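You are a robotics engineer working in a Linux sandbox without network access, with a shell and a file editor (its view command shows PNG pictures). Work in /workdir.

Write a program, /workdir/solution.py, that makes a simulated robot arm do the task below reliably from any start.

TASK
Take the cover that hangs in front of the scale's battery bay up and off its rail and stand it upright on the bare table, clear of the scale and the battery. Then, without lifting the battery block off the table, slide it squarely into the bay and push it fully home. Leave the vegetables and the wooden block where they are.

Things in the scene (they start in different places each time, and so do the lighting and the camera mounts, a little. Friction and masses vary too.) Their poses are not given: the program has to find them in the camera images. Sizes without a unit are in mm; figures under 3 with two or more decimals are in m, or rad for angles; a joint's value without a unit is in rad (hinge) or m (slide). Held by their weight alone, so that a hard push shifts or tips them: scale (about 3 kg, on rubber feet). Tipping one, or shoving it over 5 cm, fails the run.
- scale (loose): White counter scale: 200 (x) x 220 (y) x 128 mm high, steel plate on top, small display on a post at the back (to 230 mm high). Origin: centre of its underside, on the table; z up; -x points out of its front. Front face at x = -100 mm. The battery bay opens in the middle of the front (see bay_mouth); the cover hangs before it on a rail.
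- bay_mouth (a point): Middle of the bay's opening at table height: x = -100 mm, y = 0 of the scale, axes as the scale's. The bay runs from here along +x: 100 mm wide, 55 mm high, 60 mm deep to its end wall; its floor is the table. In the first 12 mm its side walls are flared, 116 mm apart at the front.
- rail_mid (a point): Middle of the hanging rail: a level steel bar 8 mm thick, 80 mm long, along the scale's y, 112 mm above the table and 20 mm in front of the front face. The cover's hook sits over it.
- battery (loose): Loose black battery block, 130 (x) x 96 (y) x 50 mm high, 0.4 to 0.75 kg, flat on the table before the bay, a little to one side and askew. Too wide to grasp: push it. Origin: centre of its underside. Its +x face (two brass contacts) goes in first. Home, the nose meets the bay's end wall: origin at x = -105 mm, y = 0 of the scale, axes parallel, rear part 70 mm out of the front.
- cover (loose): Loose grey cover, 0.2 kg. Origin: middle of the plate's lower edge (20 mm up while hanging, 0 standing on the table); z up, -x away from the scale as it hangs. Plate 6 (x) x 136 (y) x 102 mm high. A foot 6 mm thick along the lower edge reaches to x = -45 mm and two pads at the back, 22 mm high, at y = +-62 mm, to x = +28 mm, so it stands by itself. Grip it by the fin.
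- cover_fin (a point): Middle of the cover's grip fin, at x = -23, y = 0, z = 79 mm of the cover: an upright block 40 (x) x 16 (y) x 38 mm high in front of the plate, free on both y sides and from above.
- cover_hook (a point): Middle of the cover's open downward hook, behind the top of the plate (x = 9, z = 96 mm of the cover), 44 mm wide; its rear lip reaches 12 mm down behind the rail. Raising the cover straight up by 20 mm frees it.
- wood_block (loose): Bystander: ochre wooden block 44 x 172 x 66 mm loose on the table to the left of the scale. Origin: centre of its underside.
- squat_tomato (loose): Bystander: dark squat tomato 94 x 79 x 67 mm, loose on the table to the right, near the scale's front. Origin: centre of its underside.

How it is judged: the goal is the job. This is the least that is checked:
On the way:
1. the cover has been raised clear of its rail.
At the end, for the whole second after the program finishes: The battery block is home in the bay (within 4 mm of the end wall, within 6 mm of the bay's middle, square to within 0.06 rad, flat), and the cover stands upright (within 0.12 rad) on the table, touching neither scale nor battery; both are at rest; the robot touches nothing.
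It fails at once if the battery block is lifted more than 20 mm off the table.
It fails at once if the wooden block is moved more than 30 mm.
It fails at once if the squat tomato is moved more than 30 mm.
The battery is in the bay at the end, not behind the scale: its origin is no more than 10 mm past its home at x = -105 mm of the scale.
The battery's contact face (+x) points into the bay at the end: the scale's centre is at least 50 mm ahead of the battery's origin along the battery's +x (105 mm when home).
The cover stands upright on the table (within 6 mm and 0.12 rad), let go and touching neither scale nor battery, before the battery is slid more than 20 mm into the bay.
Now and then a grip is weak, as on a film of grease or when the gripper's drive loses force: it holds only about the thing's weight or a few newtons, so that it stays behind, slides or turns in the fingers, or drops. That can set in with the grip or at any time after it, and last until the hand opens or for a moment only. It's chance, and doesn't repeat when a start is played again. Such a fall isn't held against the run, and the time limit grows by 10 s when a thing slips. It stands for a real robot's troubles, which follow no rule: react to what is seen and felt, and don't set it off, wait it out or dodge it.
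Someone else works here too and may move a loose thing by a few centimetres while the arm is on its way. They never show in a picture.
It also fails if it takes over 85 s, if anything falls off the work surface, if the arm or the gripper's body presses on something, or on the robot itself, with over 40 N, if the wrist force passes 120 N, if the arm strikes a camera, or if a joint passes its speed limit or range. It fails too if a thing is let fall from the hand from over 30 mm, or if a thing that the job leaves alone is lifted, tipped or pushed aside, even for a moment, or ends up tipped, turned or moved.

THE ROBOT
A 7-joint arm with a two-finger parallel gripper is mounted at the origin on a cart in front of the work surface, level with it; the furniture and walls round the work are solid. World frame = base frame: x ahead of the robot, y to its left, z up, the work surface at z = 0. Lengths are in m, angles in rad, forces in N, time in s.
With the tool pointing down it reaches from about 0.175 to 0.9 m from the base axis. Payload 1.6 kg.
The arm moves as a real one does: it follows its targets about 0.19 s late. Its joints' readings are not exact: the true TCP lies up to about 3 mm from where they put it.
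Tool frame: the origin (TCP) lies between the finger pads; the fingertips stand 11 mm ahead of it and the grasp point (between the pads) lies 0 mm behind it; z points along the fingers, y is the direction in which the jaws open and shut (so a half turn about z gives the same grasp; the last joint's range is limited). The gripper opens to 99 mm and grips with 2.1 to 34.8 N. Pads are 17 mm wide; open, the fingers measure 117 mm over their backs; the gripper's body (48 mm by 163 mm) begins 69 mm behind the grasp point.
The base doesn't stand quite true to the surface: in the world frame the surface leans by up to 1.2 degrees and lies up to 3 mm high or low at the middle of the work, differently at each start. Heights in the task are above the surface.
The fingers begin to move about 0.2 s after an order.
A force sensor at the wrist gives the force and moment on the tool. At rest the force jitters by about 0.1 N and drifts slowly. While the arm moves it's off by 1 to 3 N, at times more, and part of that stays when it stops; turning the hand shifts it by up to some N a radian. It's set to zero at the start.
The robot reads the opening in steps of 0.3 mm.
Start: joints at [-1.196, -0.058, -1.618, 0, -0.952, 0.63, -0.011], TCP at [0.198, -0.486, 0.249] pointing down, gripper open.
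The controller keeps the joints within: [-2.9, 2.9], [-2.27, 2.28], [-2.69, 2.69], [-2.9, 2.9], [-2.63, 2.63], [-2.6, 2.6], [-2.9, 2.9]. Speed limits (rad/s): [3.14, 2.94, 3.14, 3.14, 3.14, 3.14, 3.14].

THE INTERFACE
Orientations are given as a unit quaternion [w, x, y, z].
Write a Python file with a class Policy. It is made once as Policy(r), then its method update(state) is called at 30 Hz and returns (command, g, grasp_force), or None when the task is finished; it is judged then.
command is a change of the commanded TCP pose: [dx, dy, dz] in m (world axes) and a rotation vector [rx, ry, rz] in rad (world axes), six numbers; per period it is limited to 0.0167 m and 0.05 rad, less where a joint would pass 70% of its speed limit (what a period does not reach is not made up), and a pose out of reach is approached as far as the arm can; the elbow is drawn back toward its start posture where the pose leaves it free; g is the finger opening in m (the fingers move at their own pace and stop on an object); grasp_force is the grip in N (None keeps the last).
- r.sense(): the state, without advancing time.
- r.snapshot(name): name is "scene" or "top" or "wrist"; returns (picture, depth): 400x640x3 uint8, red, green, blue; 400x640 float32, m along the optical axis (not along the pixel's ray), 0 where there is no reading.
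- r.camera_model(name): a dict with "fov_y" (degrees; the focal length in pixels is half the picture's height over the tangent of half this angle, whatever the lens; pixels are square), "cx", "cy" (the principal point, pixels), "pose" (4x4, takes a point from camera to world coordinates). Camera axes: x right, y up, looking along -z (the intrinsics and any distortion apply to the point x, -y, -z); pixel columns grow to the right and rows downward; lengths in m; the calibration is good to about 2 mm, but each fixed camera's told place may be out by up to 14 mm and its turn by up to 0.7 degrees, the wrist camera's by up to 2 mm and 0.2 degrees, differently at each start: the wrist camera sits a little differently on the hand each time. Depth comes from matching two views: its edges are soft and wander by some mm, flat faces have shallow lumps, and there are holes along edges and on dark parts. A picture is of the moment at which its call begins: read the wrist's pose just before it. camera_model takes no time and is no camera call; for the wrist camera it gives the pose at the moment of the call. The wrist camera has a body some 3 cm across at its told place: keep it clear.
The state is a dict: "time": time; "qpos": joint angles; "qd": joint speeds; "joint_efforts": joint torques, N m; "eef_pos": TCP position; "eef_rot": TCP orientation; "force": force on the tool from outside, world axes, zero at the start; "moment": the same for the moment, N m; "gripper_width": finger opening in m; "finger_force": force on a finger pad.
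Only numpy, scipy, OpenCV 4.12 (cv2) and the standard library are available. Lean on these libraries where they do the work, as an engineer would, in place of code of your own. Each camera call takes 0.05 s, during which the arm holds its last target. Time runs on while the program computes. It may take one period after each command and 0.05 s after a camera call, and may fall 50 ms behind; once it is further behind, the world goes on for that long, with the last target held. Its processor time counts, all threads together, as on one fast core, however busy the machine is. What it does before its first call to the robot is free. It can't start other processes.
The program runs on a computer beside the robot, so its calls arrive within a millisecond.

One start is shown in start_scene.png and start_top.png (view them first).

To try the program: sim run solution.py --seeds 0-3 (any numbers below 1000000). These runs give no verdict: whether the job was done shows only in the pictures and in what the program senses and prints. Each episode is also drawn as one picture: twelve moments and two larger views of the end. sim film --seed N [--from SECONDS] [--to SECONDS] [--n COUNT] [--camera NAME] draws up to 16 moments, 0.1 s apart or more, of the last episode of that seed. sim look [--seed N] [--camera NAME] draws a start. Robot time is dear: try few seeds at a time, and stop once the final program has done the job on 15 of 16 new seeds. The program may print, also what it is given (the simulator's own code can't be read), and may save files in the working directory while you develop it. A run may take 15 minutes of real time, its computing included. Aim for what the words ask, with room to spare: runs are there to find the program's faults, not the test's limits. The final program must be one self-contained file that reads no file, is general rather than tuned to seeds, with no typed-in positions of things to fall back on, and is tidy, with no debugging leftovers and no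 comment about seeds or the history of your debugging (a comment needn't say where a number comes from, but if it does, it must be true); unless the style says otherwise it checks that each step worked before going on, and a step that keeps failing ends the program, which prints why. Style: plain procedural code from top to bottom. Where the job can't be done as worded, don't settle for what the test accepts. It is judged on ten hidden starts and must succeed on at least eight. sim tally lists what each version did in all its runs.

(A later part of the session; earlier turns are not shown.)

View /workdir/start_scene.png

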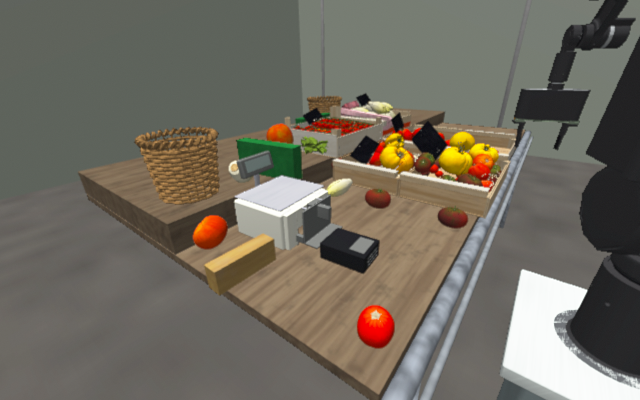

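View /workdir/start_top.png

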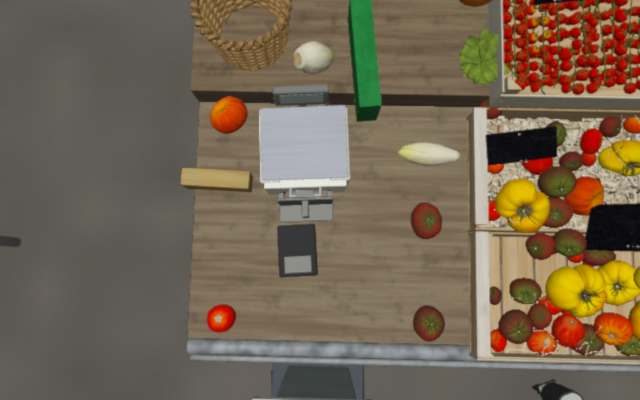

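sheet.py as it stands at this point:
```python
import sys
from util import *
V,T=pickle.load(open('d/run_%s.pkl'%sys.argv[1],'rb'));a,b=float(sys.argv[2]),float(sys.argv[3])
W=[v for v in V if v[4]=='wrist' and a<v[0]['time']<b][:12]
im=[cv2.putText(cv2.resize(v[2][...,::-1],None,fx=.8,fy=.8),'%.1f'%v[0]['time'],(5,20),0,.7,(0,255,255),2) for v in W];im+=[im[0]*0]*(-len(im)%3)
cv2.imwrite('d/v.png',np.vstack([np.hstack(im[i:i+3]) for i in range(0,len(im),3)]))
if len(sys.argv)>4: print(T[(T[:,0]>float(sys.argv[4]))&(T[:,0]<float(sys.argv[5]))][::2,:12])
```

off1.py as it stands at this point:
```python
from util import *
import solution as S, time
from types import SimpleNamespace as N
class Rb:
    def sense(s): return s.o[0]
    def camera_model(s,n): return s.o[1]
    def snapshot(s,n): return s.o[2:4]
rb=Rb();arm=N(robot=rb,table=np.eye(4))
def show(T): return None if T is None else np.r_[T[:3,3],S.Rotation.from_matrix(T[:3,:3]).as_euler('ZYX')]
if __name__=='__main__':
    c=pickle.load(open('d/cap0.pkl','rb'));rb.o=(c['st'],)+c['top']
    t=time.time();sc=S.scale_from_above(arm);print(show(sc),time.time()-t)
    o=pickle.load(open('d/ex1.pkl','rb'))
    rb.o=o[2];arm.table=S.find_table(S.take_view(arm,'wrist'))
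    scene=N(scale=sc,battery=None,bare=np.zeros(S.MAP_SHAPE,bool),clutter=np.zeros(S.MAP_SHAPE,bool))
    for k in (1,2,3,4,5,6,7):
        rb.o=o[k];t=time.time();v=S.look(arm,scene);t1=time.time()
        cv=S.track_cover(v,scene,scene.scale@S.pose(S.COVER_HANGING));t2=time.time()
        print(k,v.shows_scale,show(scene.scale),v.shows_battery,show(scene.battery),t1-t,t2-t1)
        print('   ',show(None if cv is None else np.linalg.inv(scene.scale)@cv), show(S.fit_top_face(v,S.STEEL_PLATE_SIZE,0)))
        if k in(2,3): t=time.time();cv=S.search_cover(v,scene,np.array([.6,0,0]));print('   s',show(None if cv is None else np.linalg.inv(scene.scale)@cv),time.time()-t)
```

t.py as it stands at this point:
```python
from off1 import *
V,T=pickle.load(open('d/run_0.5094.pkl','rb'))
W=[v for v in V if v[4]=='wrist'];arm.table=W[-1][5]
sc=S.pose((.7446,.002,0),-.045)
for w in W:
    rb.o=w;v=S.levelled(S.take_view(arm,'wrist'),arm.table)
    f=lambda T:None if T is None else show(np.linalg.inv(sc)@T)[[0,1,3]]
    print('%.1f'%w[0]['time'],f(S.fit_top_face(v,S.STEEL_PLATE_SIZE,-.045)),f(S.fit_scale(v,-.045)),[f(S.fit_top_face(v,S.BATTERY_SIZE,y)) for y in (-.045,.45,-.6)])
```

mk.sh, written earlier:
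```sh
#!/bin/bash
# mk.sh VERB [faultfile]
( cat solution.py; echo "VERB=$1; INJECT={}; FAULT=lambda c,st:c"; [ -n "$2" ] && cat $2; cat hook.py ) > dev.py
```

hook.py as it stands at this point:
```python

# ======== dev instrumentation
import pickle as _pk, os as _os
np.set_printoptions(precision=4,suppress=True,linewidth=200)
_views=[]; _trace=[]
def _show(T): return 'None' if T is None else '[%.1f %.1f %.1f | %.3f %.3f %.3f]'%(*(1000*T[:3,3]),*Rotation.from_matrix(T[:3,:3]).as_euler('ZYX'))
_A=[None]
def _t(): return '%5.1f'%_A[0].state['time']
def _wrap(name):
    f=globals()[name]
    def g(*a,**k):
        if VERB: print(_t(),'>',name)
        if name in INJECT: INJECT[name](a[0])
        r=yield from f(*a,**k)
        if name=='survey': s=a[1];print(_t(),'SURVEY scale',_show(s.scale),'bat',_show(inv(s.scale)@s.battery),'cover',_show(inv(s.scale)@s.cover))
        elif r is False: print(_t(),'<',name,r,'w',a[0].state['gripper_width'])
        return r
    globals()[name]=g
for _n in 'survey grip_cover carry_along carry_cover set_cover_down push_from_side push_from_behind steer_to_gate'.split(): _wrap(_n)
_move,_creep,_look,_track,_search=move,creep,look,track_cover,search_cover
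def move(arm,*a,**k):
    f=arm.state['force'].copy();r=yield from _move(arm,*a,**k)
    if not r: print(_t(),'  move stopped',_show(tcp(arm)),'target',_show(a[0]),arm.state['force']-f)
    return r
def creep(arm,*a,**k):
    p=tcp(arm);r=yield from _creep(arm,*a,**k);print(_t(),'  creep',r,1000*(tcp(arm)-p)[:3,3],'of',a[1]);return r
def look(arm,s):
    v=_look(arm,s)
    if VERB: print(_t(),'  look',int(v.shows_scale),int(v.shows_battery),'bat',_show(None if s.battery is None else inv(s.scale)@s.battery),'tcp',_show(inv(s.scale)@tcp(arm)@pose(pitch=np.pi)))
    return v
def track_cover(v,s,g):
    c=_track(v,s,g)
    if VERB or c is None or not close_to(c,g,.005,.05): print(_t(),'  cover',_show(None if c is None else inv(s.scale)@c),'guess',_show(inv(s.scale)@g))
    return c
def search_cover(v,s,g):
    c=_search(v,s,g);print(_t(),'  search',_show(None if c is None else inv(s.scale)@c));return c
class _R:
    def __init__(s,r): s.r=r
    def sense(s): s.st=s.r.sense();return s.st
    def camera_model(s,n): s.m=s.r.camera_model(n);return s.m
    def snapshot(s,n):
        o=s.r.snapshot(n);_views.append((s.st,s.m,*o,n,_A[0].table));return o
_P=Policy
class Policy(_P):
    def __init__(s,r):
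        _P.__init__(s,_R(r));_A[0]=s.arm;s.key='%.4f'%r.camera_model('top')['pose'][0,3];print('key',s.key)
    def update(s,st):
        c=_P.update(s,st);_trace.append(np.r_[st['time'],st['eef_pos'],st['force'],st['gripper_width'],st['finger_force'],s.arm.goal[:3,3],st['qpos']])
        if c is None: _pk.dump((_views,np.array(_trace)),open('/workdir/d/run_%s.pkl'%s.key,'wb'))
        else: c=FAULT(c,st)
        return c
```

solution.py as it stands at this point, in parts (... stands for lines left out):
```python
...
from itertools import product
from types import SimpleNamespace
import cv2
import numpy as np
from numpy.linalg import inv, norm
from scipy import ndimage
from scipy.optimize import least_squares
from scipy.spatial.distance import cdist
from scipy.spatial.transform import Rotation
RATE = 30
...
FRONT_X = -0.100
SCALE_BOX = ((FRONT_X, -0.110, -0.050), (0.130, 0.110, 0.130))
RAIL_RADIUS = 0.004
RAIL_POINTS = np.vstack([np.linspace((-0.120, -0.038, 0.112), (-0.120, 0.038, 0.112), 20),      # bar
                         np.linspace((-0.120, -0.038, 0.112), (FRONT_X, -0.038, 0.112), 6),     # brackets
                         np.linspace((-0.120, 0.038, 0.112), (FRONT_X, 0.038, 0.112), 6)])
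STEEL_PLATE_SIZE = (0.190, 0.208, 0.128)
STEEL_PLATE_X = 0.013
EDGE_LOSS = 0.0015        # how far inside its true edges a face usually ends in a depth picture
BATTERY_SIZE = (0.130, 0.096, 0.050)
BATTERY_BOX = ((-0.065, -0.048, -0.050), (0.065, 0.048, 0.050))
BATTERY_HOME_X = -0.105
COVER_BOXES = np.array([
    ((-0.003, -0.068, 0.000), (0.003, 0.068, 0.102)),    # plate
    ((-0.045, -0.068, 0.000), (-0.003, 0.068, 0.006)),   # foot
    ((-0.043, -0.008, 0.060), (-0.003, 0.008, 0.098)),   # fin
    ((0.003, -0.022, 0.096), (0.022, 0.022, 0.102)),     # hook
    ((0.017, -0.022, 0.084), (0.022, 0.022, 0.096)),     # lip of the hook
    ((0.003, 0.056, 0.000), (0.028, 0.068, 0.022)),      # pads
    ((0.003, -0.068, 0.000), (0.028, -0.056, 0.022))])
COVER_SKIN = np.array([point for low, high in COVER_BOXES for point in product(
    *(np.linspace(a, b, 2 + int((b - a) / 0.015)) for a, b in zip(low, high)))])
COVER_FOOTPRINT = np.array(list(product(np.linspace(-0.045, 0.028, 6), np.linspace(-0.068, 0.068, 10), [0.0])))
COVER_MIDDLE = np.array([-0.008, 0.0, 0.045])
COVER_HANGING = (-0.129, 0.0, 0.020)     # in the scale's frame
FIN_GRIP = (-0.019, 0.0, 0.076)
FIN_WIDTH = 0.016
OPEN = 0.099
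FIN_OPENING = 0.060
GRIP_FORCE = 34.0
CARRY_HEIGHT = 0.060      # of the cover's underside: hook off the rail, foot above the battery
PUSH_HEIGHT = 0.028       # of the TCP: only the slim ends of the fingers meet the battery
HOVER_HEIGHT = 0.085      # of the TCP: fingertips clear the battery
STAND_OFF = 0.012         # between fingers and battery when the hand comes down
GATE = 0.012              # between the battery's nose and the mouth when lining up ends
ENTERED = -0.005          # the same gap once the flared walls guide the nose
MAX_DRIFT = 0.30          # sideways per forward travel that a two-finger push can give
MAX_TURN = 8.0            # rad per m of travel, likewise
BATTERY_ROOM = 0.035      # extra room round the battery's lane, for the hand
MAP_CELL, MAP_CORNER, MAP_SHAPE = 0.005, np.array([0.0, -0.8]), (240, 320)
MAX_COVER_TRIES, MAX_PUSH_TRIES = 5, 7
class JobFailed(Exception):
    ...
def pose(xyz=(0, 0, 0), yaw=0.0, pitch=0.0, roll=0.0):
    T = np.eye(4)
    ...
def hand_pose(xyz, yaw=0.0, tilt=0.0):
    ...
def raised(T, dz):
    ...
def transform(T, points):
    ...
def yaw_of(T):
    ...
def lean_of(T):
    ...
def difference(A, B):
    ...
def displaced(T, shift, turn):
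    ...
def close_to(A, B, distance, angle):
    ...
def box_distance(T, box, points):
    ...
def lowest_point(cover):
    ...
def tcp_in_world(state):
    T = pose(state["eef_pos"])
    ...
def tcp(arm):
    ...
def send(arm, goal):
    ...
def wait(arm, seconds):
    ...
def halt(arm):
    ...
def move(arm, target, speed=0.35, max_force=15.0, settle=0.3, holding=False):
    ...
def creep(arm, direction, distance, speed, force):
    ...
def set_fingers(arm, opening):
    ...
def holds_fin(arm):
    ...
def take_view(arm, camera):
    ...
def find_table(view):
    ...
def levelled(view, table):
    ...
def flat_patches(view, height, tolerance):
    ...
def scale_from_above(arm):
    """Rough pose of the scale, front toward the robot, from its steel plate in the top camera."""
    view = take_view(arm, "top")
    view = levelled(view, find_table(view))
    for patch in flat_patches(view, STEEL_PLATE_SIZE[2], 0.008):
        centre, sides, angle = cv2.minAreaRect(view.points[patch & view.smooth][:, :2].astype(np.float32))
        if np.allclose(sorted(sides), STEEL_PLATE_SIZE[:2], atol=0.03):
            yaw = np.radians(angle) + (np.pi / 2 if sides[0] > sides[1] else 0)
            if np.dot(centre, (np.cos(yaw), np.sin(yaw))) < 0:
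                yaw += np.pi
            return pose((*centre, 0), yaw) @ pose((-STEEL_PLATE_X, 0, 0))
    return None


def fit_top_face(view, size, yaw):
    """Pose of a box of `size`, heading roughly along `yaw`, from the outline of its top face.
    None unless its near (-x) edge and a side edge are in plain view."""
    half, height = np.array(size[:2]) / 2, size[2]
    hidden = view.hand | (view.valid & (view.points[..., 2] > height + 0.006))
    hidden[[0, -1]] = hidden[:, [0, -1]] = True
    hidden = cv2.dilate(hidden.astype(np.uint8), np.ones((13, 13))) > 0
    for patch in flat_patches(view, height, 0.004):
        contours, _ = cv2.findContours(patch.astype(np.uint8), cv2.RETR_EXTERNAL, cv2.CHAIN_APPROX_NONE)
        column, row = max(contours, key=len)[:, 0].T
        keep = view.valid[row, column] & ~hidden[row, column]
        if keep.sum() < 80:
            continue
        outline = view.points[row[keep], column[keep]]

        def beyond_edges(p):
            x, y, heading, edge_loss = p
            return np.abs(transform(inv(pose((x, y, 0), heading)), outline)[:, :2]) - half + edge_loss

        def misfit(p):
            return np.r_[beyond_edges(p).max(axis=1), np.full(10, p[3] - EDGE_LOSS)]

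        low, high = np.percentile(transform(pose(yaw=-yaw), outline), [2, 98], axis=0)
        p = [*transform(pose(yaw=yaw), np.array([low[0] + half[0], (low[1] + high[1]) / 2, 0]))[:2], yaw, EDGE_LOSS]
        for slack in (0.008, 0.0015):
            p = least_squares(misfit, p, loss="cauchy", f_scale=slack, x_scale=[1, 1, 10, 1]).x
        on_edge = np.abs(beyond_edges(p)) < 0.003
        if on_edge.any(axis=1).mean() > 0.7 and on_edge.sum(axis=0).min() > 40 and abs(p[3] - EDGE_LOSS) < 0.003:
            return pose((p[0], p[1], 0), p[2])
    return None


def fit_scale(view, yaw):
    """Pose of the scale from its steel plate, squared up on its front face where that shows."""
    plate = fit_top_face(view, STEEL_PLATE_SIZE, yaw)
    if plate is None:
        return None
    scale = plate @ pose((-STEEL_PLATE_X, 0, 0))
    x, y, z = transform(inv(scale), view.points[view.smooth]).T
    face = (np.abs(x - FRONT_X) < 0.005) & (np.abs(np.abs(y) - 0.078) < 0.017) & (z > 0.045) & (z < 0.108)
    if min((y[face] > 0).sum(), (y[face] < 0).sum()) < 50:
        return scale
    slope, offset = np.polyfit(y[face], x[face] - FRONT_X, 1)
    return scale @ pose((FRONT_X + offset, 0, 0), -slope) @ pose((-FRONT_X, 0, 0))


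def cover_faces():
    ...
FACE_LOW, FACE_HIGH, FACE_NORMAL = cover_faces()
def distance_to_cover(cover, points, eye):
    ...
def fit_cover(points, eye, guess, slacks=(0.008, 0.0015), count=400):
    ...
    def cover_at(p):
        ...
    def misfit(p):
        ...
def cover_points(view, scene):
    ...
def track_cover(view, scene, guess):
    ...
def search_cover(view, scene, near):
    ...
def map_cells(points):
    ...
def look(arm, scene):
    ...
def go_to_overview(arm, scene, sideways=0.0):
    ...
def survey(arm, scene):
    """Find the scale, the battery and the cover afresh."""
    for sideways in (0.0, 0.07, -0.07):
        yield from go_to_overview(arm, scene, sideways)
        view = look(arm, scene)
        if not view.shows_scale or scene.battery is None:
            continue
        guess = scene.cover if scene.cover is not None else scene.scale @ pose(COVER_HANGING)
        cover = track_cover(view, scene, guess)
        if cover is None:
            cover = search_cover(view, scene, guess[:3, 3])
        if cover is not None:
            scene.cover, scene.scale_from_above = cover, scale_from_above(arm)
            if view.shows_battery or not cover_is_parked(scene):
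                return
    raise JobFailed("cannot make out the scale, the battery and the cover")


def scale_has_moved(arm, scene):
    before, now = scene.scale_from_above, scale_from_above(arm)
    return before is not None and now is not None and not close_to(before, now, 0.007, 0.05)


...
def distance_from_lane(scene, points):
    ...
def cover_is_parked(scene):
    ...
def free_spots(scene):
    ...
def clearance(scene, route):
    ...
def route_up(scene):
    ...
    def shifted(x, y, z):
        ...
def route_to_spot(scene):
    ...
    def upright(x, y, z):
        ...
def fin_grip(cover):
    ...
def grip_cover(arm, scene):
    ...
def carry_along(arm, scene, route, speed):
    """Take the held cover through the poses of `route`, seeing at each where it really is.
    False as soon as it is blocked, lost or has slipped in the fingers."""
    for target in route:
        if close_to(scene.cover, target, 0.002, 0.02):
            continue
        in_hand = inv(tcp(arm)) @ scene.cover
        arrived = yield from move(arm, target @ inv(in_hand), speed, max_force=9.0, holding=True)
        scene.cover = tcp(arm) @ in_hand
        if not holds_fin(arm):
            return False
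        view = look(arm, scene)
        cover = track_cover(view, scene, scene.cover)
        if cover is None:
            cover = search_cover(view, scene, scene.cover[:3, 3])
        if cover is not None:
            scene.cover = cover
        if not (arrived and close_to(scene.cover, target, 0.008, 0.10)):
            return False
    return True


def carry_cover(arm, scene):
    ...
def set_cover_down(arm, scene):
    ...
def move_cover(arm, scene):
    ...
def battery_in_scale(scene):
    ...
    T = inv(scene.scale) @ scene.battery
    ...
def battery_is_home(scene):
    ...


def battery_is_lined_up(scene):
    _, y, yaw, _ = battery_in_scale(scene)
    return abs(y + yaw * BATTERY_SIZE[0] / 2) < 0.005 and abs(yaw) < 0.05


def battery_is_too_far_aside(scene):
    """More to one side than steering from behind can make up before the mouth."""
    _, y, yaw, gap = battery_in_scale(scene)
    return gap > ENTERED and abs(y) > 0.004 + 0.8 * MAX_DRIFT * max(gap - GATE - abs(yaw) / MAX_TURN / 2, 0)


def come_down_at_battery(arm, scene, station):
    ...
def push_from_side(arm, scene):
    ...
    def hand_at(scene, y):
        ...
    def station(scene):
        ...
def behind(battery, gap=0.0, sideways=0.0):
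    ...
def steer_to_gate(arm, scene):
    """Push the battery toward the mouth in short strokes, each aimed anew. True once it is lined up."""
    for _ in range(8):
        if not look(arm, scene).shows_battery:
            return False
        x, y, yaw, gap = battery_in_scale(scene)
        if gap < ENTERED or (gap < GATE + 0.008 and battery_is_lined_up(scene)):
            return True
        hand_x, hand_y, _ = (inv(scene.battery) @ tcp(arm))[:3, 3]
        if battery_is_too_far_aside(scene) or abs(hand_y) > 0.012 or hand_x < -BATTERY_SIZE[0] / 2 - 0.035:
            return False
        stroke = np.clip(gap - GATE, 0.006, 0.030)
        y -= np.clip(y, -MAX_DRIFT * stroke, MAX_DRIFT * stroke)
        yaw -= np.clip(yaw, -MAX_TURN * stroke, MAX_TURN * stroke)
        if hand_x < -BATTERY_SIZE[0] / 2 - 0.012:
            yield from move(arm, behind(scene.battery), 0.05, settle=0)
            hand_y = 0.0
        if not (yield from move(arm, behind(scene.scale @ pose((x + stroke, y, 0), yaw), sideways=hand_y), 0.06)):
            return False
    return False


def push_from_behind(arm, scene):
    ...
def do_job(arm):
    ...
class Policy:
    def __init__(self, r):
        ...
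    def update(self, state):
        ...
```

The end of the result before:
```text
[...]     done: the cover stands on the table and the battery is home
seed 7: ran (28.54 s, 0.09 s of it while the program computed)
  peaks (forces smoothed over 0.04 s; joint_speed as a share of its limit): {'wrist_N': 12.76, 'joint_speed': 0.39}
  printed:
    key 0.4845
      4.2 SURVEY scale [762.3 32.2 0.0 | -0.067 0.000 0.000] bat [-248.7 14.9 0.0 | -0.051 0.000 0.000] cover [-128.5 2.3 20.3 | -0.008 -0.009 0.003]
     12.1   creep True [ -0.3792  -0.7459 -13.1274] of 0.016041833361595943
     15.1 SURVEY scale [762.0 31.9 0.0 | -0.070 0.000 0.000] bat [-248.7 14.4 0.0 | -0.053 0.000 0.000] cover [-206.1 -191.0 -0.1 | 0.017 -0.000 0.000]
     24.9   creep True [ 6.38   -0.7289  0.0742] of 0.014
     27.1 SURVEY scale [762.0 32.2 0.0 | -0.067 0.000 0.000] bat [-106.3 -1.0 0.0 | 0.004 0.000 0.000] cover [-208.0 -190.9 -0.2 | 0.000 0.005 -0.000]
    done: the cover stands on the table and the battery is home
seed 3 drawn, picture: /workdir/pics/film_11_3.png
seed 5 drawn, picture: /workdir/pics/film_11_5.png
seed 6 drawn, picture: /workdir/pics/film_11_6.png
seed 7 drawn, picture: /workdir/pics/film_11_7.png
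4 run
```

```bash
cd /workdir; rm d/run_*; python3 - <<'E'
s=open('solution.py').read()
def rep(a,b):
    global s
    assert s.count(a)==1,(s.count(a),a)
    s=s.replace(a,b)
rep("def battery_is_too_far_aside(scene):","def battery_is_too_far_aside(scene, allowance=0.004):")
rep("abs(y) > 0.004 + 0.8","abs(y) > allowance + 0.8")
rep("""        if battery_is_too_far_aside(scene) or abs(hand_y) > 0.012 or hand_x < -BATTERY_SIZE[0] / 2 - 0.035:
""","""        out_of_reach = abs(hand_y) > 0.012 or hand_x < -BATTERY_SIZE[0] / 2 - 0.035
        if out_of_reach or battery_is_too_far_aside(scene, allowance=0.008):
""")
open('solution.py','w').write(s)
h=open('hook.py').read().replace("_views.append((s.st,s.m,*o,n,_A[0].table))","(n=='wrist' and len(_views)<30) and _views.append((s.st,s.m,*o,n,_A[0].table))");open('hook.py','w').write(h)
E
cat > f_drop.py <<'E'
_F={'p0':None,'t':None}
_D={'0.5219':.020,'0.4870':.040,'0.4782':.050,'0.5186':.060,'0.4787':.085,'0.5029':.125}
def FAULT(c,st):
    a=_A[0];k='%.4f'%a.robot.r.camera_model('top')['pose'][0,3]
    if _F['p0'] is None and st['finger_force']>20: _F['p0']=st['eef_pos'].copy()
    if _F['p0'] is not None and _F['t'] is None and norm((st['eef_pos']-_F['p0'])[:2])>_D[k]-.018: _F['t']=st['time'];print('FAULT',st['time'],k,_D[k])
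    if _F['t'] is not None and st['time']<_F['t']+.3: return c[0],.021,c[2]
    return c
E
./mk.sh 0 f_drop.py; sim run dev.py --seeds 1-6
```

```text
seed 1: ran (42.8 s, 0.08 s of it while the program computed)
  peaks (forces smoothed over 0.04 s; joint_speed as a share of its limit): {'wrist_N': 12.93, 'joint_speed': 0.51}
  printed:
    key 0.5219
      4.0 SURVEY scale [760.4 33.6 0.0 | 0.138 0.000 0.000] bat [-244.7 -42.1 0.0 | 0.018 0.000 0.000] cover [-128.6 -2.9 20.7 | 0.004 -0.003 -0.002]
    FAULT 7.4333 0.5219 0.02
      8.4   move stopped [611.4 9.8 137.1 | -3.004 0.008 3.141] target [611.4 10.5 136.9 | -3.003 0.006 3.141] [ 0.8163 -0.1101 -1.702 ]
      8.4 < carry_along False w 0.000311
    the cover slipped or caught on the way up
     10.7   cover [-128.2 -2.5 20.0 | -0.001 -0.024 0.001] guess [-131.2 -2.6 60.5 | -0.000 -0.006 0.001]
     10.7 SURVEY scale [760.1 33.5 0.0 | 0.138 0.000 0.000] bat [-244.6 -42.6 0.0 | 0.019 0.000 0.000] cover [-128.2 -2.5 20.0 | -0.001 -0.024 0.001]
     18.3   creep True [-0.2026  0.8286 -9.7691] of 0.015791105940421074
     21.2 SURVEY scale [760.2 33.0 0.0 | 0.138 0.000 0.000] bat [-244.6 -42.0 0.0 | 0.021 0.000 0.000] cover [-161.5 199.3 -0.0 | 0.001 0.004 0.001]
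     29.8 SURVEY scale [760.0 33.1 0.0 | 0.139 0.000 0.000] bat [-244.0 -0.1 0.0 | -0.004 0.000 0.000] cover [-161.0 199.7 -0.0 | -0.001 0.004 0.002]
     39.2   creep True [6.8096 0.9052 0.0679] of 0.014
     41.4 SURVEY scale [760.2 33.2 0.0 | 0.139 0.000 0.000] bat [-106.7 -1.6 0.0 | 0.003 0.000 0.000] cover [-161.5 199.6 -0.1 | 0.001 0.006 0.001]
    done: the cover stands on the table and the battery is home
seed 2: ran (27.59 s, 0.17 s of it while the program computed)
  peaks (forces smoothed over 0.04 s; joint_speed as a share of its limit): {'wrist_N': 13.06, 'joint_speed': 0.43}
  printed:
    key 0.4870
      4.0 SURVEY scale [767.2 18.5 0.0 | 0.107 0.000 0.000] bat [-246.7 35.1 0.0 | 0.173 0.000 0.000] cover [-128.9 -1.3 19.9 | -0.005 0.005 0.001]
    FAULT 8.6 0.4870 0.04
      9.6   move stopped [600.9 135.1 137.4 | -3.033 -0.001 3.141] target [595.6 171.6 136.3 | -3.033 -0.004 -3.141] [-0.0118 -0.4689  1.8592]
      9.6 < carry_along False w 0.000311
      9.6 < carry_cover False w 0.000311
    the cover slipped or caught on the way to its spot
     12.1   cover [-127.5 66.5 -0.1 | 0.073 0.003 -0.001] guess [-133.8 133.7 61.1 | 0.001 -0.004 0.001]
     12.1 SURVEY scale [767.2 18.1 0.0 | 0.106 0.000 0.000] bat [-246.9 35.4 0.0 | 0.171 0.000 0.000] cover [-127.5 66.5 -0.1 | 0.073 0.003 -0.001]
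     20.3   creep True [ -0.7247   0.5077 -10.3596] of 0.014982979144012667
    stopped: cannot make out the scale, the battery and the cover
seed 3: ran (28.26 s, 0.21 s of it while the program computed)
  peaks (forces smoothed over 0.04 s; joint_speed as a share of its limit): {'wrist_N': 13.74, 'joint_speed': 0.41}
  printed:
    key 0.4782
      4.0 SURVEY scale [750.4 -3.6 0.0 | -0.090 0.000 0.000] bat [-244.3 14.6 0.0 | 0.062 0.000 0.000] cover [-129.0 4.7 20.6 | 0.002 -0.001 -0.002]
    FAULT 8.5417 0.4782 0.05
      8.9   cover [-187.8 4.0 50.6 | -0.016 0.062 0.004] guess [-187.9 3.7 61.1 | -0.000 -0.008 0.002]
      8.9 < carry_along False w 0.020837
     10.2   cover [-187.6 -119.9 51.8 | 0.005 -0.064 -0.000] guess [-188.2 -119.5 50.3 | -0.000 0.001 -0.000]
     12.6   creep True [ -0.5359  -0.8606 -10.8207] of 0.015349172571968297
     15.5 SURVEY scale [750.4 -4.1 0.0 | -0.090 0.000 0.000] bat [-244.8 15.3 0.0 | 0.062 0.000 0.000] cover [-238.2 -201.2 0.1 | 0.000 -0.003 0.001]
     24.6   creep True [ 4.9832 -0.5917  0.1092] of 0.014
     26.8 SURVEY scale [750.8 -3.5 0.0 | -0.087 0.000 0.000] bat [-107.6 -1.3 0.0 | -0.015 0.000 0.000] cover [-239.7 -200.8 0.0 | 0.005 -0.001 0.000]
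    done: the cover stands on the table and the battery is home
seed 4: ran (35.77 s, 0.23 s of it while the program computed)
  peaks (forces smoothed over 0.04 s; joint_speed as a share of its limit): {'wrist_N': 12.44, 'joint_speed': 0.39}
  printed:
    key 0.5186
      4.1   cover [-128.3 -6.2 20.6 | 0.002 -0.006 -0.001] guess [-129.0 -0.0 20.0 | 0.000 0.000 0.000]
      4.1 SURVEY scale [754.6 30.8 0.0 | 0.057 0.000 0.000] bat [-248.4 -4.2 0.0 | -0.131 0.000 0.000] cover [-128.3 -6.2 20.6 | 0.002 -0.006 -0.001]
    FAULT 8.8417 0.5186 0.06
      9.8   move stopped [593.0 150.1 138.5 | -3.081 0.006 -3.136] target [592.5 152.8 137.1 | -3.081 0.003 -3.136] [ 0.1312 -0.3431  2.4272]
      9.8 < carry_along False w 0.000311
      9.8 < carry_cover False w 0.000311
    the cover slipped or caught on the way to its spot
     12.3   cover [-146.0 121.9 -0.1 | 0.111 0.001 -0.000] guess [-135.6 128.7 61.5 | 0.002 -0.003 0.000]
     12.3 SURVEY scale [754.8 30.3 0.0 | 0.058 0.000 0.000] bat [-248.2 -3.7 0.0 | -0.130 0.000 0.000] cover [-146.0 121.9 -0.1 | 0.111 0.001 -0.000]
     19.7   creep True [  0.2887   0.9128 -11.2028] of 0.016202502632387036
     22.6 SURVEY scale [754.6 30.7 0.0 | 0.058 0.000 0.000] bat [-248.0 -4.3 0.0 | -0.128 0.000 0.000] cover [-151.6 200.8 -0.1 | -0.002 0.002 -0.002]
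     32.2   creep True [5.0295 0.3117 0.141 ] of 0.014
     34.4 SURVEY scale [754.7 30.5 0.0 | 0.059 0.000 0.000] bat [-106.6 -0.5 0.0 | 0.008 0.000 0.000] cover [-151.1 201.4 0.0 | -0.001 -0.002 -0.003]
    done: the cover stands on the table and the battery is home
seed 5: ran (36.28 s, 0.75 s of it while the program computed)
  peaks (forces smoothed over 0.04 s; joint_speed as a share of its limit): {'wrist_N': 13.6, 'joint_speed': 0.4}
  printed:
    key 0.4787
      4.1 SURVEY scale [765.7 24.4 0.0 | -0.040 0.000 0.000] bat [-246.4 18.1 0.0 | 0.130 0.000 0.000] cover [-128.4 0.1 20.5 | 0.004 -0.005 -0.002]
    FAULT 8.975 0.4787 0.085
      9.5   cover None guess [-134.0 -113.5 60.4 | 0.000 -0.001 -0.000]
      9.5   search [-153.6 -132.6 -2.4 | -0.123 -0.001 -0.000]
      9.5 < carry_along False w 0.020837
     10.5   move stopped [607.1 -85.7 136.5 | 3.105 0.002 -3.139] target [605.0 -84.7 136.7 | -3.055 0.001 -3.139] [ 0.3275  0.2115 -0.0837]
     10.5 < carry_along False w 0.000311
     10.5 < carry_cover False w 0.000311
    the cover slipped or caught on the way to its spot
     13.0 SURVEY scale [765.7 24.1 0.0 | -0.040 0.000 0.000] bat [-246.2 18.1 0.0 | 0.129 0.000 0.000] cover [-154.4 -135.4 -0.1 | -0.124 0.005 0.000]
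     20.7   creep True [ -0.7915  -0.248  -12.9657] of 0.015951734001233467
     23.6 SURVEY scale [765.8 23.8 0.0 | -0.040 0.000 0.000] bat [-246.4 18.5 0.0 | 0.132 0.000 0.000] cover [-249.2 -191.1 -0.2 | -0.011 0.004 -0.004]
     32.7   creep True [ 3.5466 -0.3531  0.1179] of 0.014
     34.9 SURVEY scale [765.8 24.4 0.0 | -0.037 0.000 0.000] bat [-106.7 -1.5 0.0 | -0.015 0.000 0.000] cover [-249.9 -190.9 -0.1 | -0.008 0.001 -0.005]
    done: the cover stands on the table and the battery is home
seed 6: ran (41.84 s, 0.28 s of it while the program computed)
  peaks (forces smoothed over 0.04 s; joint_speed as a share of its limit): {'wrist_N': 13.56, 'joint_speed': 0.39}
  printed:
    key 0.5029
      4.1 SURVEY scale [774.6 27.3 0.0 | 0.017 0.000 0.000] bat [-247.8 7.2 0.0 | 0.113 0.000 0.000] cover [-128.3 1.0 20.5 | -0.004 -0.004 0.001]
    FAULT 9.1333 0.5029 0.125
      9.5   cover [-133.8 -116.5 4.2 | -0.016 0.129 0.033] guess [-132.7 -125.0 61.0 | 0.004 -0.002 -0.000]
      9.5 < carry_along False w 0.020837
     10.1   move stopped [624.6 -103.2 139.4 | -3.122 0.013 -3.137] target [605.0 -108.6 135.0 | -3.102 0.137 -3.102] [-0.1378  0.8559  0.5498]
     10.1 < carry_along False w 0.000311
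     10.1 < carry_cover False w 0.000311
    the cover slipped or caught on the way to its spot
     12.6   cover [-132.7 -121.1 -0.1 | -0.032 0.001 0.000] guess [-133.6 -120.7 5.5 | -0.015 0.124 0.031]
     12.6 SURVEY scale [774.6 27.7 0.0 | 0.015 0.000 0.000] bat [-248.0 6.0 0.0 | 0.109 0.000 0.000] cover [-132.7 -121.1 -0.1 | -0.032 0.001 0.000]
     20.5   creep True [ -0.7601  -0.4125 -12.864 ] of 0.016146371982144286
     23.4 SURVEY scale [774.7 27.6 0.0 | 0.016 0.000 0.000] bat [-247.9 6.4 0.0 | 0.108 0.000 0.000] cover [-250.2 -184.3 -0.1 | -0.009 -0.001 -0.003]
     31.3 SURVEY scale [774.7 27.2 0.0 | 0.015 0.000 0.000] bat [-178.1 -1.8 0.0 | 0.001 0.000 0.000] cover [-250.0 -184.1 -0.1 | -0.009 0.001 -0.003]
     38.2   creep True [ 6.5507 -0.1081  0.1314] of 0.014
     40.4 SURVEY scale [774.5 27.5 0.0 | 0.017 0.000 0.000] bat [-106.0 -1.5 0.0 | -0.006 0.000 0.000] cover [-250.4 -183.7 -0.1 | -0.013 -0.002 -0.001]
    done: the cover stands on the table and the battery is home
seed 1 drawn, picture: /workdir/pics/film_17_1.png
seed 2 drawn, picture: /workdir/pics/film_17_2.png
seed 3 drawn, picture: /workdir/pics/film_17_3.png
seed 4 drawn, picture: /workdir/pics/film_17_4.png
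seed 5 drawn, picture: /workdir/pics/film_17_5.png
seed 6 drawn, picture: /workdir/pics/film_17_6.png
6 run
```

```bash
cd /workdir; python3 sheet.py 0.4870 11 30; cat > t.py <<'E'
from off1 import *
V,T=pickle.load(open('d/run_0.4870.pkl','rb'))
W=[v for v in V if v[0]['time']>21];arm.table=W[-1][5]
for w in W:
    rb.o=w;v=S.levelled(S.take_view(arm,'wrist'),arm.table)
    print('%.1f'%w[0]['time'],show(S.fit_scale(v,.1)),show(S.fit_top_face(v,S.BATTERY_SIZE,.1)))
E
python3 t.py
```

View /workdir/d/v.png

```text
24.0 None [0.5215 0.0326 0.     0.2771 0.     0.    ]
25.0 None None
26.2 None [0.5211 0.0329 0.     0.2819 0.     0.    ]
```

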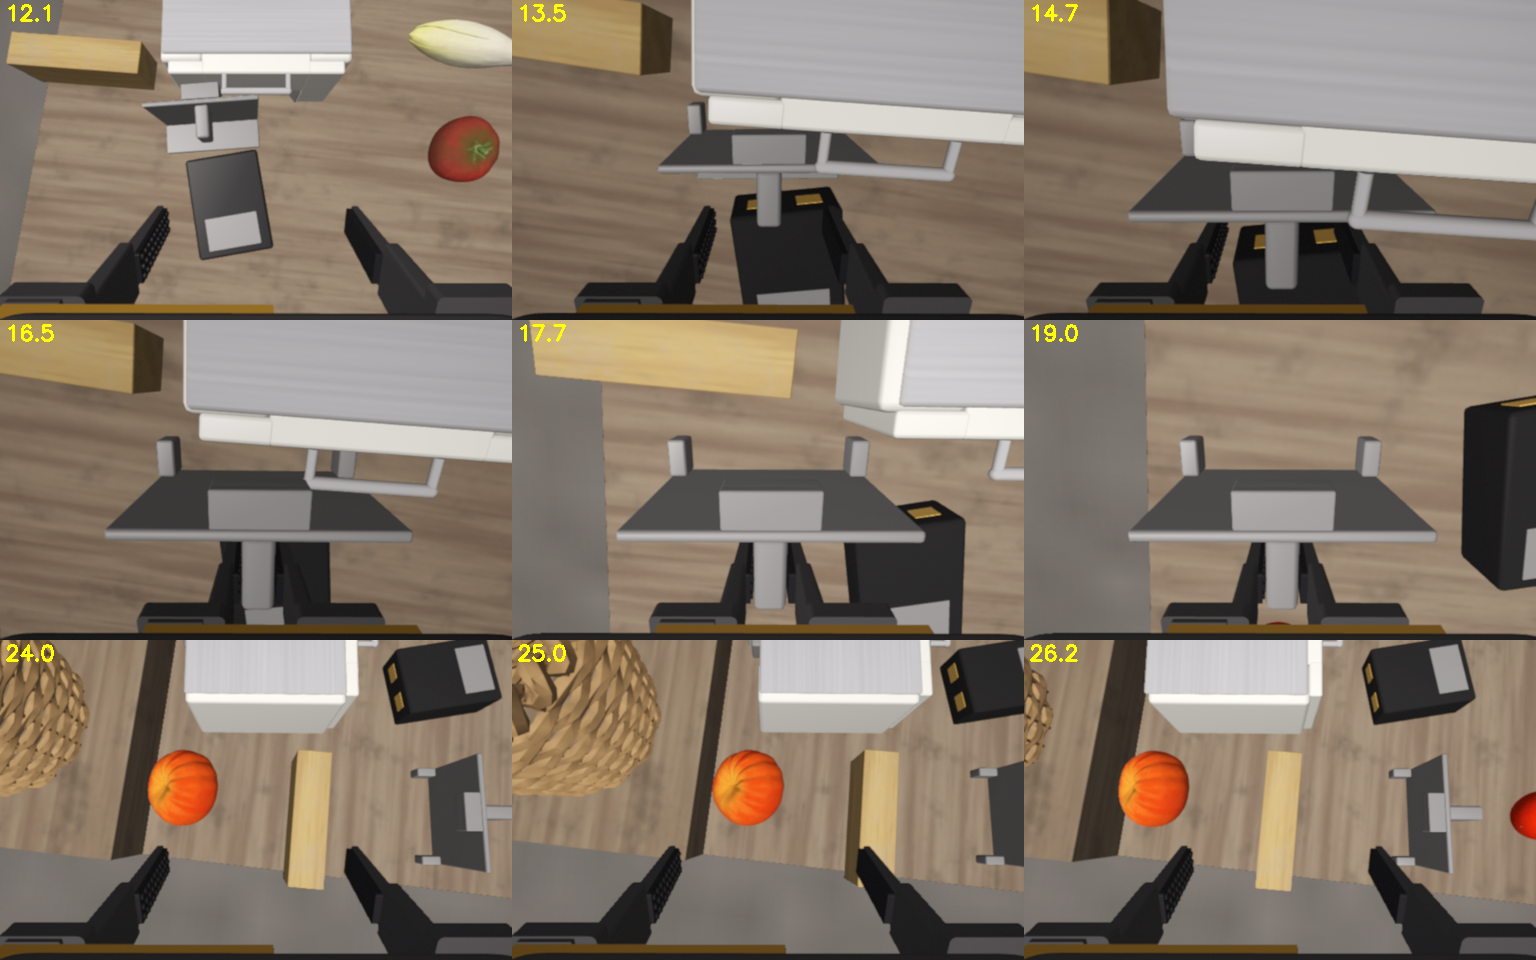

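```bash
cd /workdir; python3 - <<'E'
s=open('solution.py').read()
def rep(a,b):
    global s
    assert s.count(a)==1,(s.count(a),a)
    s=s.replace(a,b)
def between(a,b,new):
    global s
    i=s.index(a);j=s.index(b,i);s=s[:i]+new+s[j:]
between("        def beyond_edges","def fit_scale",'''        low, high = np.percentile(transform(pose(yaw=-yaw), outline), [2, 98], axis=0)
        centre = transform(pose(yaw=yaw), np.array([low[0] + half[0], (low[1] + high[1]) / 2, 0]))
        p = [centre[0], centre[1], yaw, EDGE_LOSS]
        for slack in (0.008, 0.0015):
            p = least_squares(outline_misfit, p, args=(outline, half), loss="cauchy", f_scale=slack,
                              x_scale=[1, 1, 10, 1]).x
        on_edge = np.abs(beyond_edges(p, outline, half)) < 0.003
        front, left, rear, right = on_edge.sum(axis=0)
        if (on_edge.any(axis=1).mean() > 0.7 and front + rear > 40 and min(left, right) > 15
                and abs(p[2] - yaw) < 0.8 and abs(p[3] - EDGE_LOSS) < 0.003):
            return pose((p[0], p[1], 0), p[2])
    return None


''')
rep("def fit_top_face",'''def beyond_edges(p, outline, half):
    """How far each outline point lies beyond the +x, +y, -x and -y edge of the rectangle p."""
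    x, y, yaw, edge_loss = p
    local = transform(inv(pose((x, y, 0), yaw)), outline)[:, :2]
    return np.c_[local - half, -local - half] + edge_loss


def outline_misfit(p, outline, half):
    return np.r_[beyond_edges(p, outline, half).max(axis=1), np.full(10, p[3] - EDGE_LOSS)]


def fit_top_face''')
rep("None unless its near (-x) edge and a side edge are in plain view.","None unless an end and both sides are in plain view.")
rep("""        centre, sides, angle = cv2.minAreaRect(view.points[patch & view.smooth][:, :2].astype(np.float32))
""","""        points = view.points[patch & view.smooth][:, :2]
        centre, (_, sides, angle) = points.mean(axis=0), cv2.minAreaRect(points.astype(np.float32))
""")
rep("""            yaw = np.radians(angle) + (np.pi / 2 if sides[0] > sides[1] else 0)
            if np.dot(centre, (np.cos(yaw), np.sin(yaw))) < 0:
                yaw += np.pi
""","""            away = np.arctan2(centre[1], centre[0])
            yaw = away + (np.radians(angle) - away + np.pi / 4) % (np.pi / 2) - np.pi / 4
""")
rep("return before is not None and now is not None and not close_to(before, now, 0.007, 0.05)","return before is not None and now is not None and not close_to(before, now, 0.008, 0.12)")
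rep("""        if cover is not None:
            scene.cover = cover
        if not (arrived""","""        if cover is not None and norm(transform(cover, np.array(FIN_GRIP)) - tcp(arm)[:3, 3]) < 0.045:
            scene.cover = cover
        if not (arrived""")
open('solution.py','w').write(s)
open('hook.py','a').write('''
_sfa=scale_from_above
def scale_from_above(arm):
    r=_sfa(arm);print('      top',_show(r));return r
''')
E
cat > f_drop.py <<'E'
_F={'p0':None,'t':None}
_D={'0.4870':.018,'0.4782':.075,'0.5186':.008,'0.4787':.024,'0.5219':.014,'0.5029':.034}
def FAULT(c,st):
    a=_A[0];k='%.4f'%a.robot.r.camera_model('top')['pose'][0,3]
    if _F['p0'] is None and st['finger_force']>20: _F['p0']=st['eef_pos'].copy()
    if _F['p0'] is not None and _F['t'] is None and norm((a.goal[:3,3]-_F['p0'])[:2])>_D[k]: _F['t']=st['time'];print('FAULT',st['time'],k,_D[k])
    if _F['t'] is not None and st['time']<_F['t']+.3: return c[0],.024,c[2]
    return c
E
./mk.sh 0 f_drop.py; sim run dev.py --seeds 2-6
```

```text
seed 2: ran (47.12 s, 0.47 s of it while the program computed)
  peaks (forces smoothed over 0.04 s; joint_speed as a share of its limit): {'wrist_N': 19.99, 'joint_speed': 0.58}
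  printed:
    key 0.4870
          top [771.6 26.3 0.0 | 0.130 0.000 0.000]
          top [771.9 26.5 0.0 | 0.098 0.000 0.000]
      4.0 SURVEY scale [767.1 18.7 0.0 | 0.106 0.000 0.000] bat [-246.6 34.6 0.0 | 0.176 0.000 0.000] cover [-128.8 0.2 19.9 | -0.003 0.004 0.005]
    FAULT 8.3667 0.4870 0.018
      9.1   move stopped [611.9 38.5 137.6 | -3.034 -0.003 3.138] target [595.7 171.7 136.3 | -3.032 -0.005 -3.138] [-5.2226  3.2792  9.5812]
      9.1   cover [-142.0 28.0 40.6 | -0.025 0.212 -0.082] guess [-134.0 35.7 61.2 | -0.002 -0.002 0.007]
      9.1 < carry_along False w 0.016172000000000002
     10.0   move stopped [612.5 42.5 137.3 | -3.035 0.012 3.136] target [577.4 169.1 133.4 | -3.026 0.210 3.059] [1.3607 0.4733 2.6643]
     10.0   cover [-142.8 38.9 40.5 | 0.000 0.218 -0.006] guess [-139.6 32.2 40.5 | -0.025 0.197 -0.080]
     10.0 < carry_along False w 0.015861
     10.8   move stopped [611.7 48.6 136.9 | -3.039 0.028 3.140] target [578.0 169.6 133.1 | -3.037 0.230 3.129] [-0.5577  1.2815  3.1367]
     10.8 < carry_along False w 0.015861
     10.8 < carry_cover False w 0.015861
    the cover slipped or caught on the way to its spot
     11.4   creep True [ 0.1292 -1.0242 -0.0605] of 0.011
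     13.8   cover [-146.6 41.8 39.0 | -0.074 0.265 -0.051] guess [-141.1 45.2 34.2 | -0.006 0.204 -0.014]
          top [766.4 27.0 0.0 | 0.127 0.000 0.000]
     13.8 SURVEY scale [767.4 18.1 0.0 | 0.103 0.000 0.000] bat [-249.3 33.2 0.0 | 0.090 0.000 0.000] cover [-146.6 41.8 39.0 | -0.074 0.265 -0.051]
     19.0   cover [-163.9 167.1 56.2 | 0.002 0.163 0.000] guess [-148.9 167.0 60.2 | -0.001 0.001 -0.000]
     19.0 < carry_along False w 0.015861
     22.0   creep True [ -0.0064   0.3598 -10.2034] of 0.01562511230490501
          top [771.3 26.3 0.0 | 0.086 0.000 0.000]
     25.0 SURVEY scale [767.3 18.7 0.0 | 0.105 0.000 0.000] bat [-249.3 33.0 0.0 | 0.089 0.000 0.000] cover [-229.7 227.5 -0.3 | 0.013 0.005 -0.002]
          top [770.9 24.7 0.0 | 0.119 0.000 0.000]
     33.5 SURVEY scale [767.3 18.8 0.0 | 0.108 0.000 0.000] bat [-253.9 -1.3 0.0 | -0.011 0.000 0.000] cover [-227.2 228.1 -0.1 | -0.000 0.003 -0.000]
          top [771.8 26.1 0.0 | 0.081 0.000 0.000]
     43.5   creep True [7.7111 0.7234 0.168 ] of 0.014
          top [770.6 26.6 0.0 | 0.100 0.000 0.000]
     45.7 SURVEY scale [767.3 18.3 0.0 | 0.105 0.000 0.000] bat [-105.8 -1.5 0.0 | 0.006 0.000 0.000] cover [-226.7 228.1 -0.1 | 0.009 0.002 0.000]
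    done: the cover stands on the table and the battery is home
seed 3: ran (36.26 s, 0.19 s of it while the program computed)
  peaks (forces smoothed over 0.04 s; joint_speed as a share of its limit): {'wrist_N': 14.23, 'joint_speed': 0.42}
  printed:
    key 0.4782
          top [739.6 -12.5 0.0 | -0.100 0.000 0.000]
          top [740.4 -12.8 0.0 | -0.112 0.000 0.000]
      4.0 SURVEY scale [750.3 -3.5 0.0 | -0.089 0.000 0.000] bat [-244.2 14.8 0.0 | 0.061 0.000 0.000] cover [-128.6 2.0 20.5 | 0.002 -0.004 0.000]
      8.1   move stopped [601.0 13.3 130.6 | 3.056 0.011 3.140] target [600.3 13.2 136.6 | 3.056 0.010 3.140] [ 0.6576  0.1577 -1.7522]
      8.1 < carry_along False w 0.000311
    the cover slipped or caught on the way up
    FAULT 9.8417 0.4782 0.075
     10.5   cover [-129.0 4.1 20.5 | 0.003 -0.012 -0.002] guess [-130.7 4.3 54.6 | 0.003 -0.010 0.002]
          top [739.6 -13.4 0.0 | -0.082 0.000 0.000]
     10.5 SURVEY scale [750.4 -4.0 0.0 | -0.089 0.000 0.000] bat [-244.7 15.4 0.0 | 0.065 0.000 0.000] cover [-129.0 4.1 20.5 | 0.003 -0.012 -0.002]
     20.4   creep True [  0.3042  -0.0497 -10.902 ] of 0.015202744396195188
          top [739.6 -11.4 0.0 | -0.118 0.000 0.000]
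     23.5 SURVEY scale [750.4 -3.8 0.0 | -0.091 0.000 0.000] bat [-244.4 14.6 0.0 | 0.064 0.000 0.000] cover [-237.0 -252.1 0.1 | -0.005 -0.006 -0.001]
          top [739.2 -13.5 0.0 | -0.098 0.000 0.000]
     32.7   creep True [ 5.0305 -0.5976  0.1287] of 0.014
          top [740.0 -11.7 0.0 | -0.132 0.000 0.000]
     34.9 SURVEY scale [750.3 -3.8 0.0 | -0.091 0.000 0.000] bat [-106.9 -0.9 0.0 | -0.001 0.000 0.000] cover [-236.2 -252.0 0.0 | 0.006 0.002 -0.003]
    done: the cover stands on the table and the battery is home
seed 4: ran (43.57 s, 0.18 s of it while the program computed)
  peaks (forces smoothed over 0.04 s; joint_speed as a share of its limit): {'wrist_N': 13.14, 'joint_speed': 0.41}
  printed:
    key 0.5186
          top [737.6 38.9 0.0 | 0.048 0.000 0.000]
          top [737.7 38.4 0.0 | 0.062 0.000 0.000]
      4.0 SURVEY scale [754.7 30.9 0.0 | 0.060 0.000 0.000] bat [-248.3 -3.7 0.0 | -0.130 0.000 0.000] cover [-128.2 -2.8 20.5 | -0.004 -0.006 -0.000]
    FAULT 8.375 0.5186 0.008
      9.1   move stopped [603.3 39.3 139.1 | -3.086 0.009 3.138] target [592.7 152.4 137.0 | -3.084 0.002 -3.138] [ 0.1244 -0.4442  2.5963]
      9.1 < carry_along False w 0.000622
      9.1 < carry_cover False w 0.000622
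    the cover slipped or caught on the way to its spot
     11.5   cover [-125.6 12.8 19.9 | 0.050 -0.066 0.027] guess [-131.5 18.4 62.2 | -0.001 -0.006 0.007]
          top [736.6 38.5 0.0 | 0.068 0.000 0.000]
     11.5 SURVEY scale [754.7 30.4 0.0 | 0.058 0.000 0.000] bat [-248.3 -3.8 0.0 | -0.129 0.000 0.000] cover [-125.6 12.8 19.9 | 0.050 -0.066 0.027]
     15.4   move stopped [602.1 31.0 111.3 | -3.031 0.066 3.111] target [602.2 30.9 140.4 | -3.032 0.071 3.112] [-1.2505 -0.4447 -3.0482]
     15.4 < carry_along False w 0.015861
    the cover slipped or caught on the way up
     17.1   creep True [  2.4519  -0.4975 -16.0625] of 0.02
          top [735.8 38.6 0.0 | 0.047 0.000 0.000]
     19.8 SURVEY scale [754.7 30.6 0.0 | 0.057 0.000 0.000] bat [-248.4 -4.3 0.0 | -0.128 0.000 0.000] cover [-126.7 11.1 19.9 | 0.036 -0.057 0.016]
     27.5   creep True [ -0.0776   0.7915 -11.3341] of 0.01648471466876922
          top [737.5 38.1 0.0 | 0.042 0.000 0.000]
     30.4 SURVEY scale [754.7 30.5 0.0 | 0.058 0.000 0.000] bat [-248.2 -3.9 0.0 | -0.130 0.000 0.000] cover [-171.3 199.1 -0.2 | -0.004 0.006 0.002]
          top [736.8 37.7 0.0 | 0.056 0.000 0.000]
     40.0   creep True [5.019  0.2518 0.199 ] of 0.014
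          top [737.9 38.8 0.0 | 0.051 0.000 0.000]
     42.2 SURVEY scale [754.6 30.6 0.0 | 0.059 0.000 0.000] bat [-106.3 -1.3 0.0 | 0.008 0.000 0.000] cover [-170.9 199.0 -0.0 | -0.003 0.003 0.003]
    done: the cover stands on the table and the battery is home
seed 5: ran (38.34 s, 0.41 s of it while the program computed)
  peaks (forces smoothed over 0.04 s; joint_speed as a share of its limit): {'wrist_N': 12.64, 'joint_speed': 0.52}
  printed:
    key 0.4787
          top [755.9 26.1 0.0 | -0.049 0.000 0.000]
          top [754.8 28.0 0.0 | -0.033 0.000 0.000]
      4.1 SURVEY scale [765.7 24.2 0.0 | -0.039 0.000 0.000] bat [-246.3 18.3 0.0 | 0.131 0.000 0.000] cover [-128.2 4.8 20.5 | 0.002 -0.008 0.003]
    FAULT 8.5333 0.4787 0.024
      9.3   move stopped [611.3 -15.1 137.9 | 3.106 0.005 -3.138] target [607.2 -85.4 136.4 | 3.107 0.005 -3.136] [-4.1431 -6.1249  8.6407]
      9.3   cover [-142.7 -11.7 38.2 | -0.001 0.199 0.374] guess [-134.3 -45.9 61.6 | -0.001 -0.000 0.002]
      9.3 < carry_along False w 0.016172000000000002
     10.2   move stopped [611.9 -21.6 134.9 | 3.108 0.033 -3.094] target [589.4 -81.8 139.6 | -3.101 0.190 -2.756] [ 4.9093  4.3374 -4.7904]
     10.2   cover [-140.9 -14.6 36.1 | 0.013 0.164 0.420] guess [-139.2 -22.6 34.1 | -0.008 0.172 0.329]
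     10.2 < carry_along False w 0.015239
     13.8   creep True [ -0.4624  -0.7688 -12.0959] of 0.014842884440870029
          top [754.6 27.9 0.0 | -0.077 0.000 0.000]
     16.6 SURVEY scale [765.8 24.0 0.0 | -0.039 0.000 0.000] bat [-248.1 24.7 0.0 | 0.321 0.000 0.000] cover [-228.2 -181.6 -0.1 | 0.015 -0.002 -0.000]
          top [755.6 26.3 0.0 | -0.055 0.000 0.000]
     24.9 SURVEY scale [765.7 23.9 0.0 | -0.042 0.000 0.000] bat [-261.6 -6.7 0.0 | 0.077 0.000 0.000] cover [-227.6 -182.4 -0.1 | 0.012 0.004 -0.000]
          top [754.1 27.3 0.0 | -0.028 0.000 0.000]
     34.7   creep True [ 3.7693 -0.3971  0.1531] of 0.014
          top [754.2 26.3 0.0 | -0.046 0.000 0.000]
     36.9 SURVEY scale [766.0 24.1 0.0 | -0.040 0.000 0.000] bat [-106.8 -1.6 0.0 | -0.009 0.000 0.000] cover [-228.2 -182.3 -0.2 | 0.002 0.002 0.003]
    done: the cover stands on the table and the battery is home
seed 6: ran (40.68 s, 0.7 s of it while the program computed)
  peaks (forces smoothed over 0.04 s; joint_speed as a share of its limit): {'wrist_N': 9.85, 'joint_speed': 0.39}
  printed:
    key 0.5029
          top [767.8 26.4 0.0 | 0.015 0.000 0.000]
          top [767.5 26.7 0.0 | 0.020 0.000 0.000]
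      4.1 SURVEY scale [774.6 27.4 0.0 | 0.017 0.000 0.000] bat [-247.8 7.1 0.0 | 0.112 0.000 0.000] cover [-128.1 2.1 20.4 | -0.005 -0.008 0.002]
    FAULT 8.5333 0.5029 0.034
      9.3   move stopped [625.1 -26.9 138.9 | -3.123 0.011 -3.141] target [623.5 -102.1 137.2 | -3.124 0.006 -3.137] [ 0.4134 -0.1695  1.7169]
      9.3 < carry_along False w 0.000933
      9.3 < carry_cover False w 0.000933
    the cover slipped or caught on the way to its spot
     11.7   cover [-110.1 -56.4 29.6 | -0.001 -0.276 -0.070] guess [-131.1 -52.3 61.8 | 0.004 -0.004 0.004]
          top [765.5 27.2 0.0 | 0.023 0.000 0.000]
     11.7 SURVEY scale [774.6 27.3 0.0 | 0.014 0.000 0.000] bat [-247.7 6.4 0.0 | 0.110 0.000 0.000] cover [-110.1 -56.4 29.6 | -0.001 -0.276 -0.070]
     15.5   move stopped [627.4 -23.5 102.5 | -3.133 0.281 -3.069] target [625.8 -23.6 145.6 | -3.134 0.283 -3.069] [-0.159   0.2486 -0.8187]
     15.5   cover [-117.6 -55.7 29.5 | -0.015 -0.170 -0.074] guess [-109.1 -54.0 34.1 | -0.006 -0.279 -0.072]
     15.5 < carry_along False w 0.015861
    the cover slipped or caught on the way up
     16.0   creep True [ 0.4978 -0.342  -0.2212] of 0.008
     18.4   cover [-109.9 -55.9 29.9 | -0.046 -0.262 -0.043] guess [-117.9 -55.5 26.5 | -0.017 -0.170 -0.074]
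          top [767.8 25.7 0.0 | 0.028 0.000 0.000]
     18.4 SURVEY scale [774.7 27.4 0.0 | 0.017 0.000 0.000] bat [-247.8 7.1 0.0 | 0.112 0.000 0.000] cover [-109.9 -55.9 29.9 | -0.046 -0.262 -0.043]
     22.5   move stopped [627.4 -25.8 102.9 | -3.127 0.261 -3.085] target [625.8 -25.3 144.5 | -3.128 0.264 -3.085] [-0.2194  0.4532 -0.8829]
     22.5   cover [-119.2 -56.2 29.4 | -0.010 -0.150 -0.063] guess [-110.7 -54.5 33.6 | -0.003 -0.259 -0.056]
     22.5 < carry_along False w 0.015861
    the cover slipped or caught on the way up
     23.0   creep True [ 0.4147 -0.2176 -0.2418] of 0.008
     25.5   cover [-106.2 -57.5 30.5 | 0.129 -0.280 -0.088] guess [-119.1 -56.4 26.4 | -0.009 -0.150 -0.063]
          top [765.3 26.1 0.0 | 0.032 0.000 0.000]
     25.5 SURVEY scale [774.6 27.4 0.0 | 0.016 0.000 0.000] bat [-247.5 6.7 0.0 | 0.112 0.000 0.000] cover [-106.2 -57.5 30.5 | 0.129 -0.280 -0.088]
     29.3   move stopped [628.6 -30.0 102.8 | -3.040 0.280 -3.070] target [626.8 -29.7 145.5 | -3.039 0.283 -3.070] [-0.3551  0.4     0.7174]
     29.3   cover [-116.5 -59.2 29.6 | 0.077 -0.163 -0.077] guess [-107.6 -56.7 34.4 | 0.086 -0.279 -0.071]
     29.3 < carry_along False w 0.015861
    the cover slipped or caught on the way up
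     29.8   creep True [ 0.7716 -0.1748 -0.0846] of 0.008
     32.3   cover [-109.6 -58.9 30.0 | 0.037 -0.245 -0.033] guess [-116.6 -59.2 26.6 | 0.076 -0.163 -0.077]
          top [767.2 26.1 0.0 | 0.049 0.000 0.000]
     32.3 SURVEY scale [774.7 27.6 0.0 | 0.017 0.000 0.000] bat [-247.7 6.7 0.0 | 0.110 0.000 0.000] cover [-109.6 -58.9 30.0 | 0.037 -0.245 -0.033]
     36.1   move stopped [628.1 -32.0 103.1 | -3.044 0.241 -3.099] target [626.4 -32.2 143.5 | -3.044 0.243 -3.099] [ 0.2408  0.4166 -2.9949]
     36.1   cover [-115.8 -58.8 30.5 | 0.086 -0.177 -0.046] guess [-111.4 -56.8 33.0 | 0.081 -0.238 -0.042]
     36.1 < carry_along False w 0.015861
    the cover slipped or caught on the way up
     36.8   creep True [-0.161  -0.5631 -1.4068] of 0.008
          top [765.3 25.5 0.0 | 0.024 0.000 0.000]
     39.3 SURVEY scale [774.7 27.3 0.0 | 0.017 0.000 0.000] bat [-247.7 7.1 0.0 | 0.111 0.000 0.000] cover [-113.9 -58.4 29.0 | 0.088 -0.216 -0.030]
    stopped: the cover is still not standing clear on the table
seed 2 drawn, picture: /workdir/pics/film_22_2.png
seed 3 drawn, picture: /workdir/pics/film_22_3.png
seed 4 drawn, picture: /workdir/pics/film_22_4.png
seed 5 drawn, picture: /workdir/pics/film_22_5.png
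seed 6 drawn, picture: /workdir/pics/film_22_6.png
5 run
```

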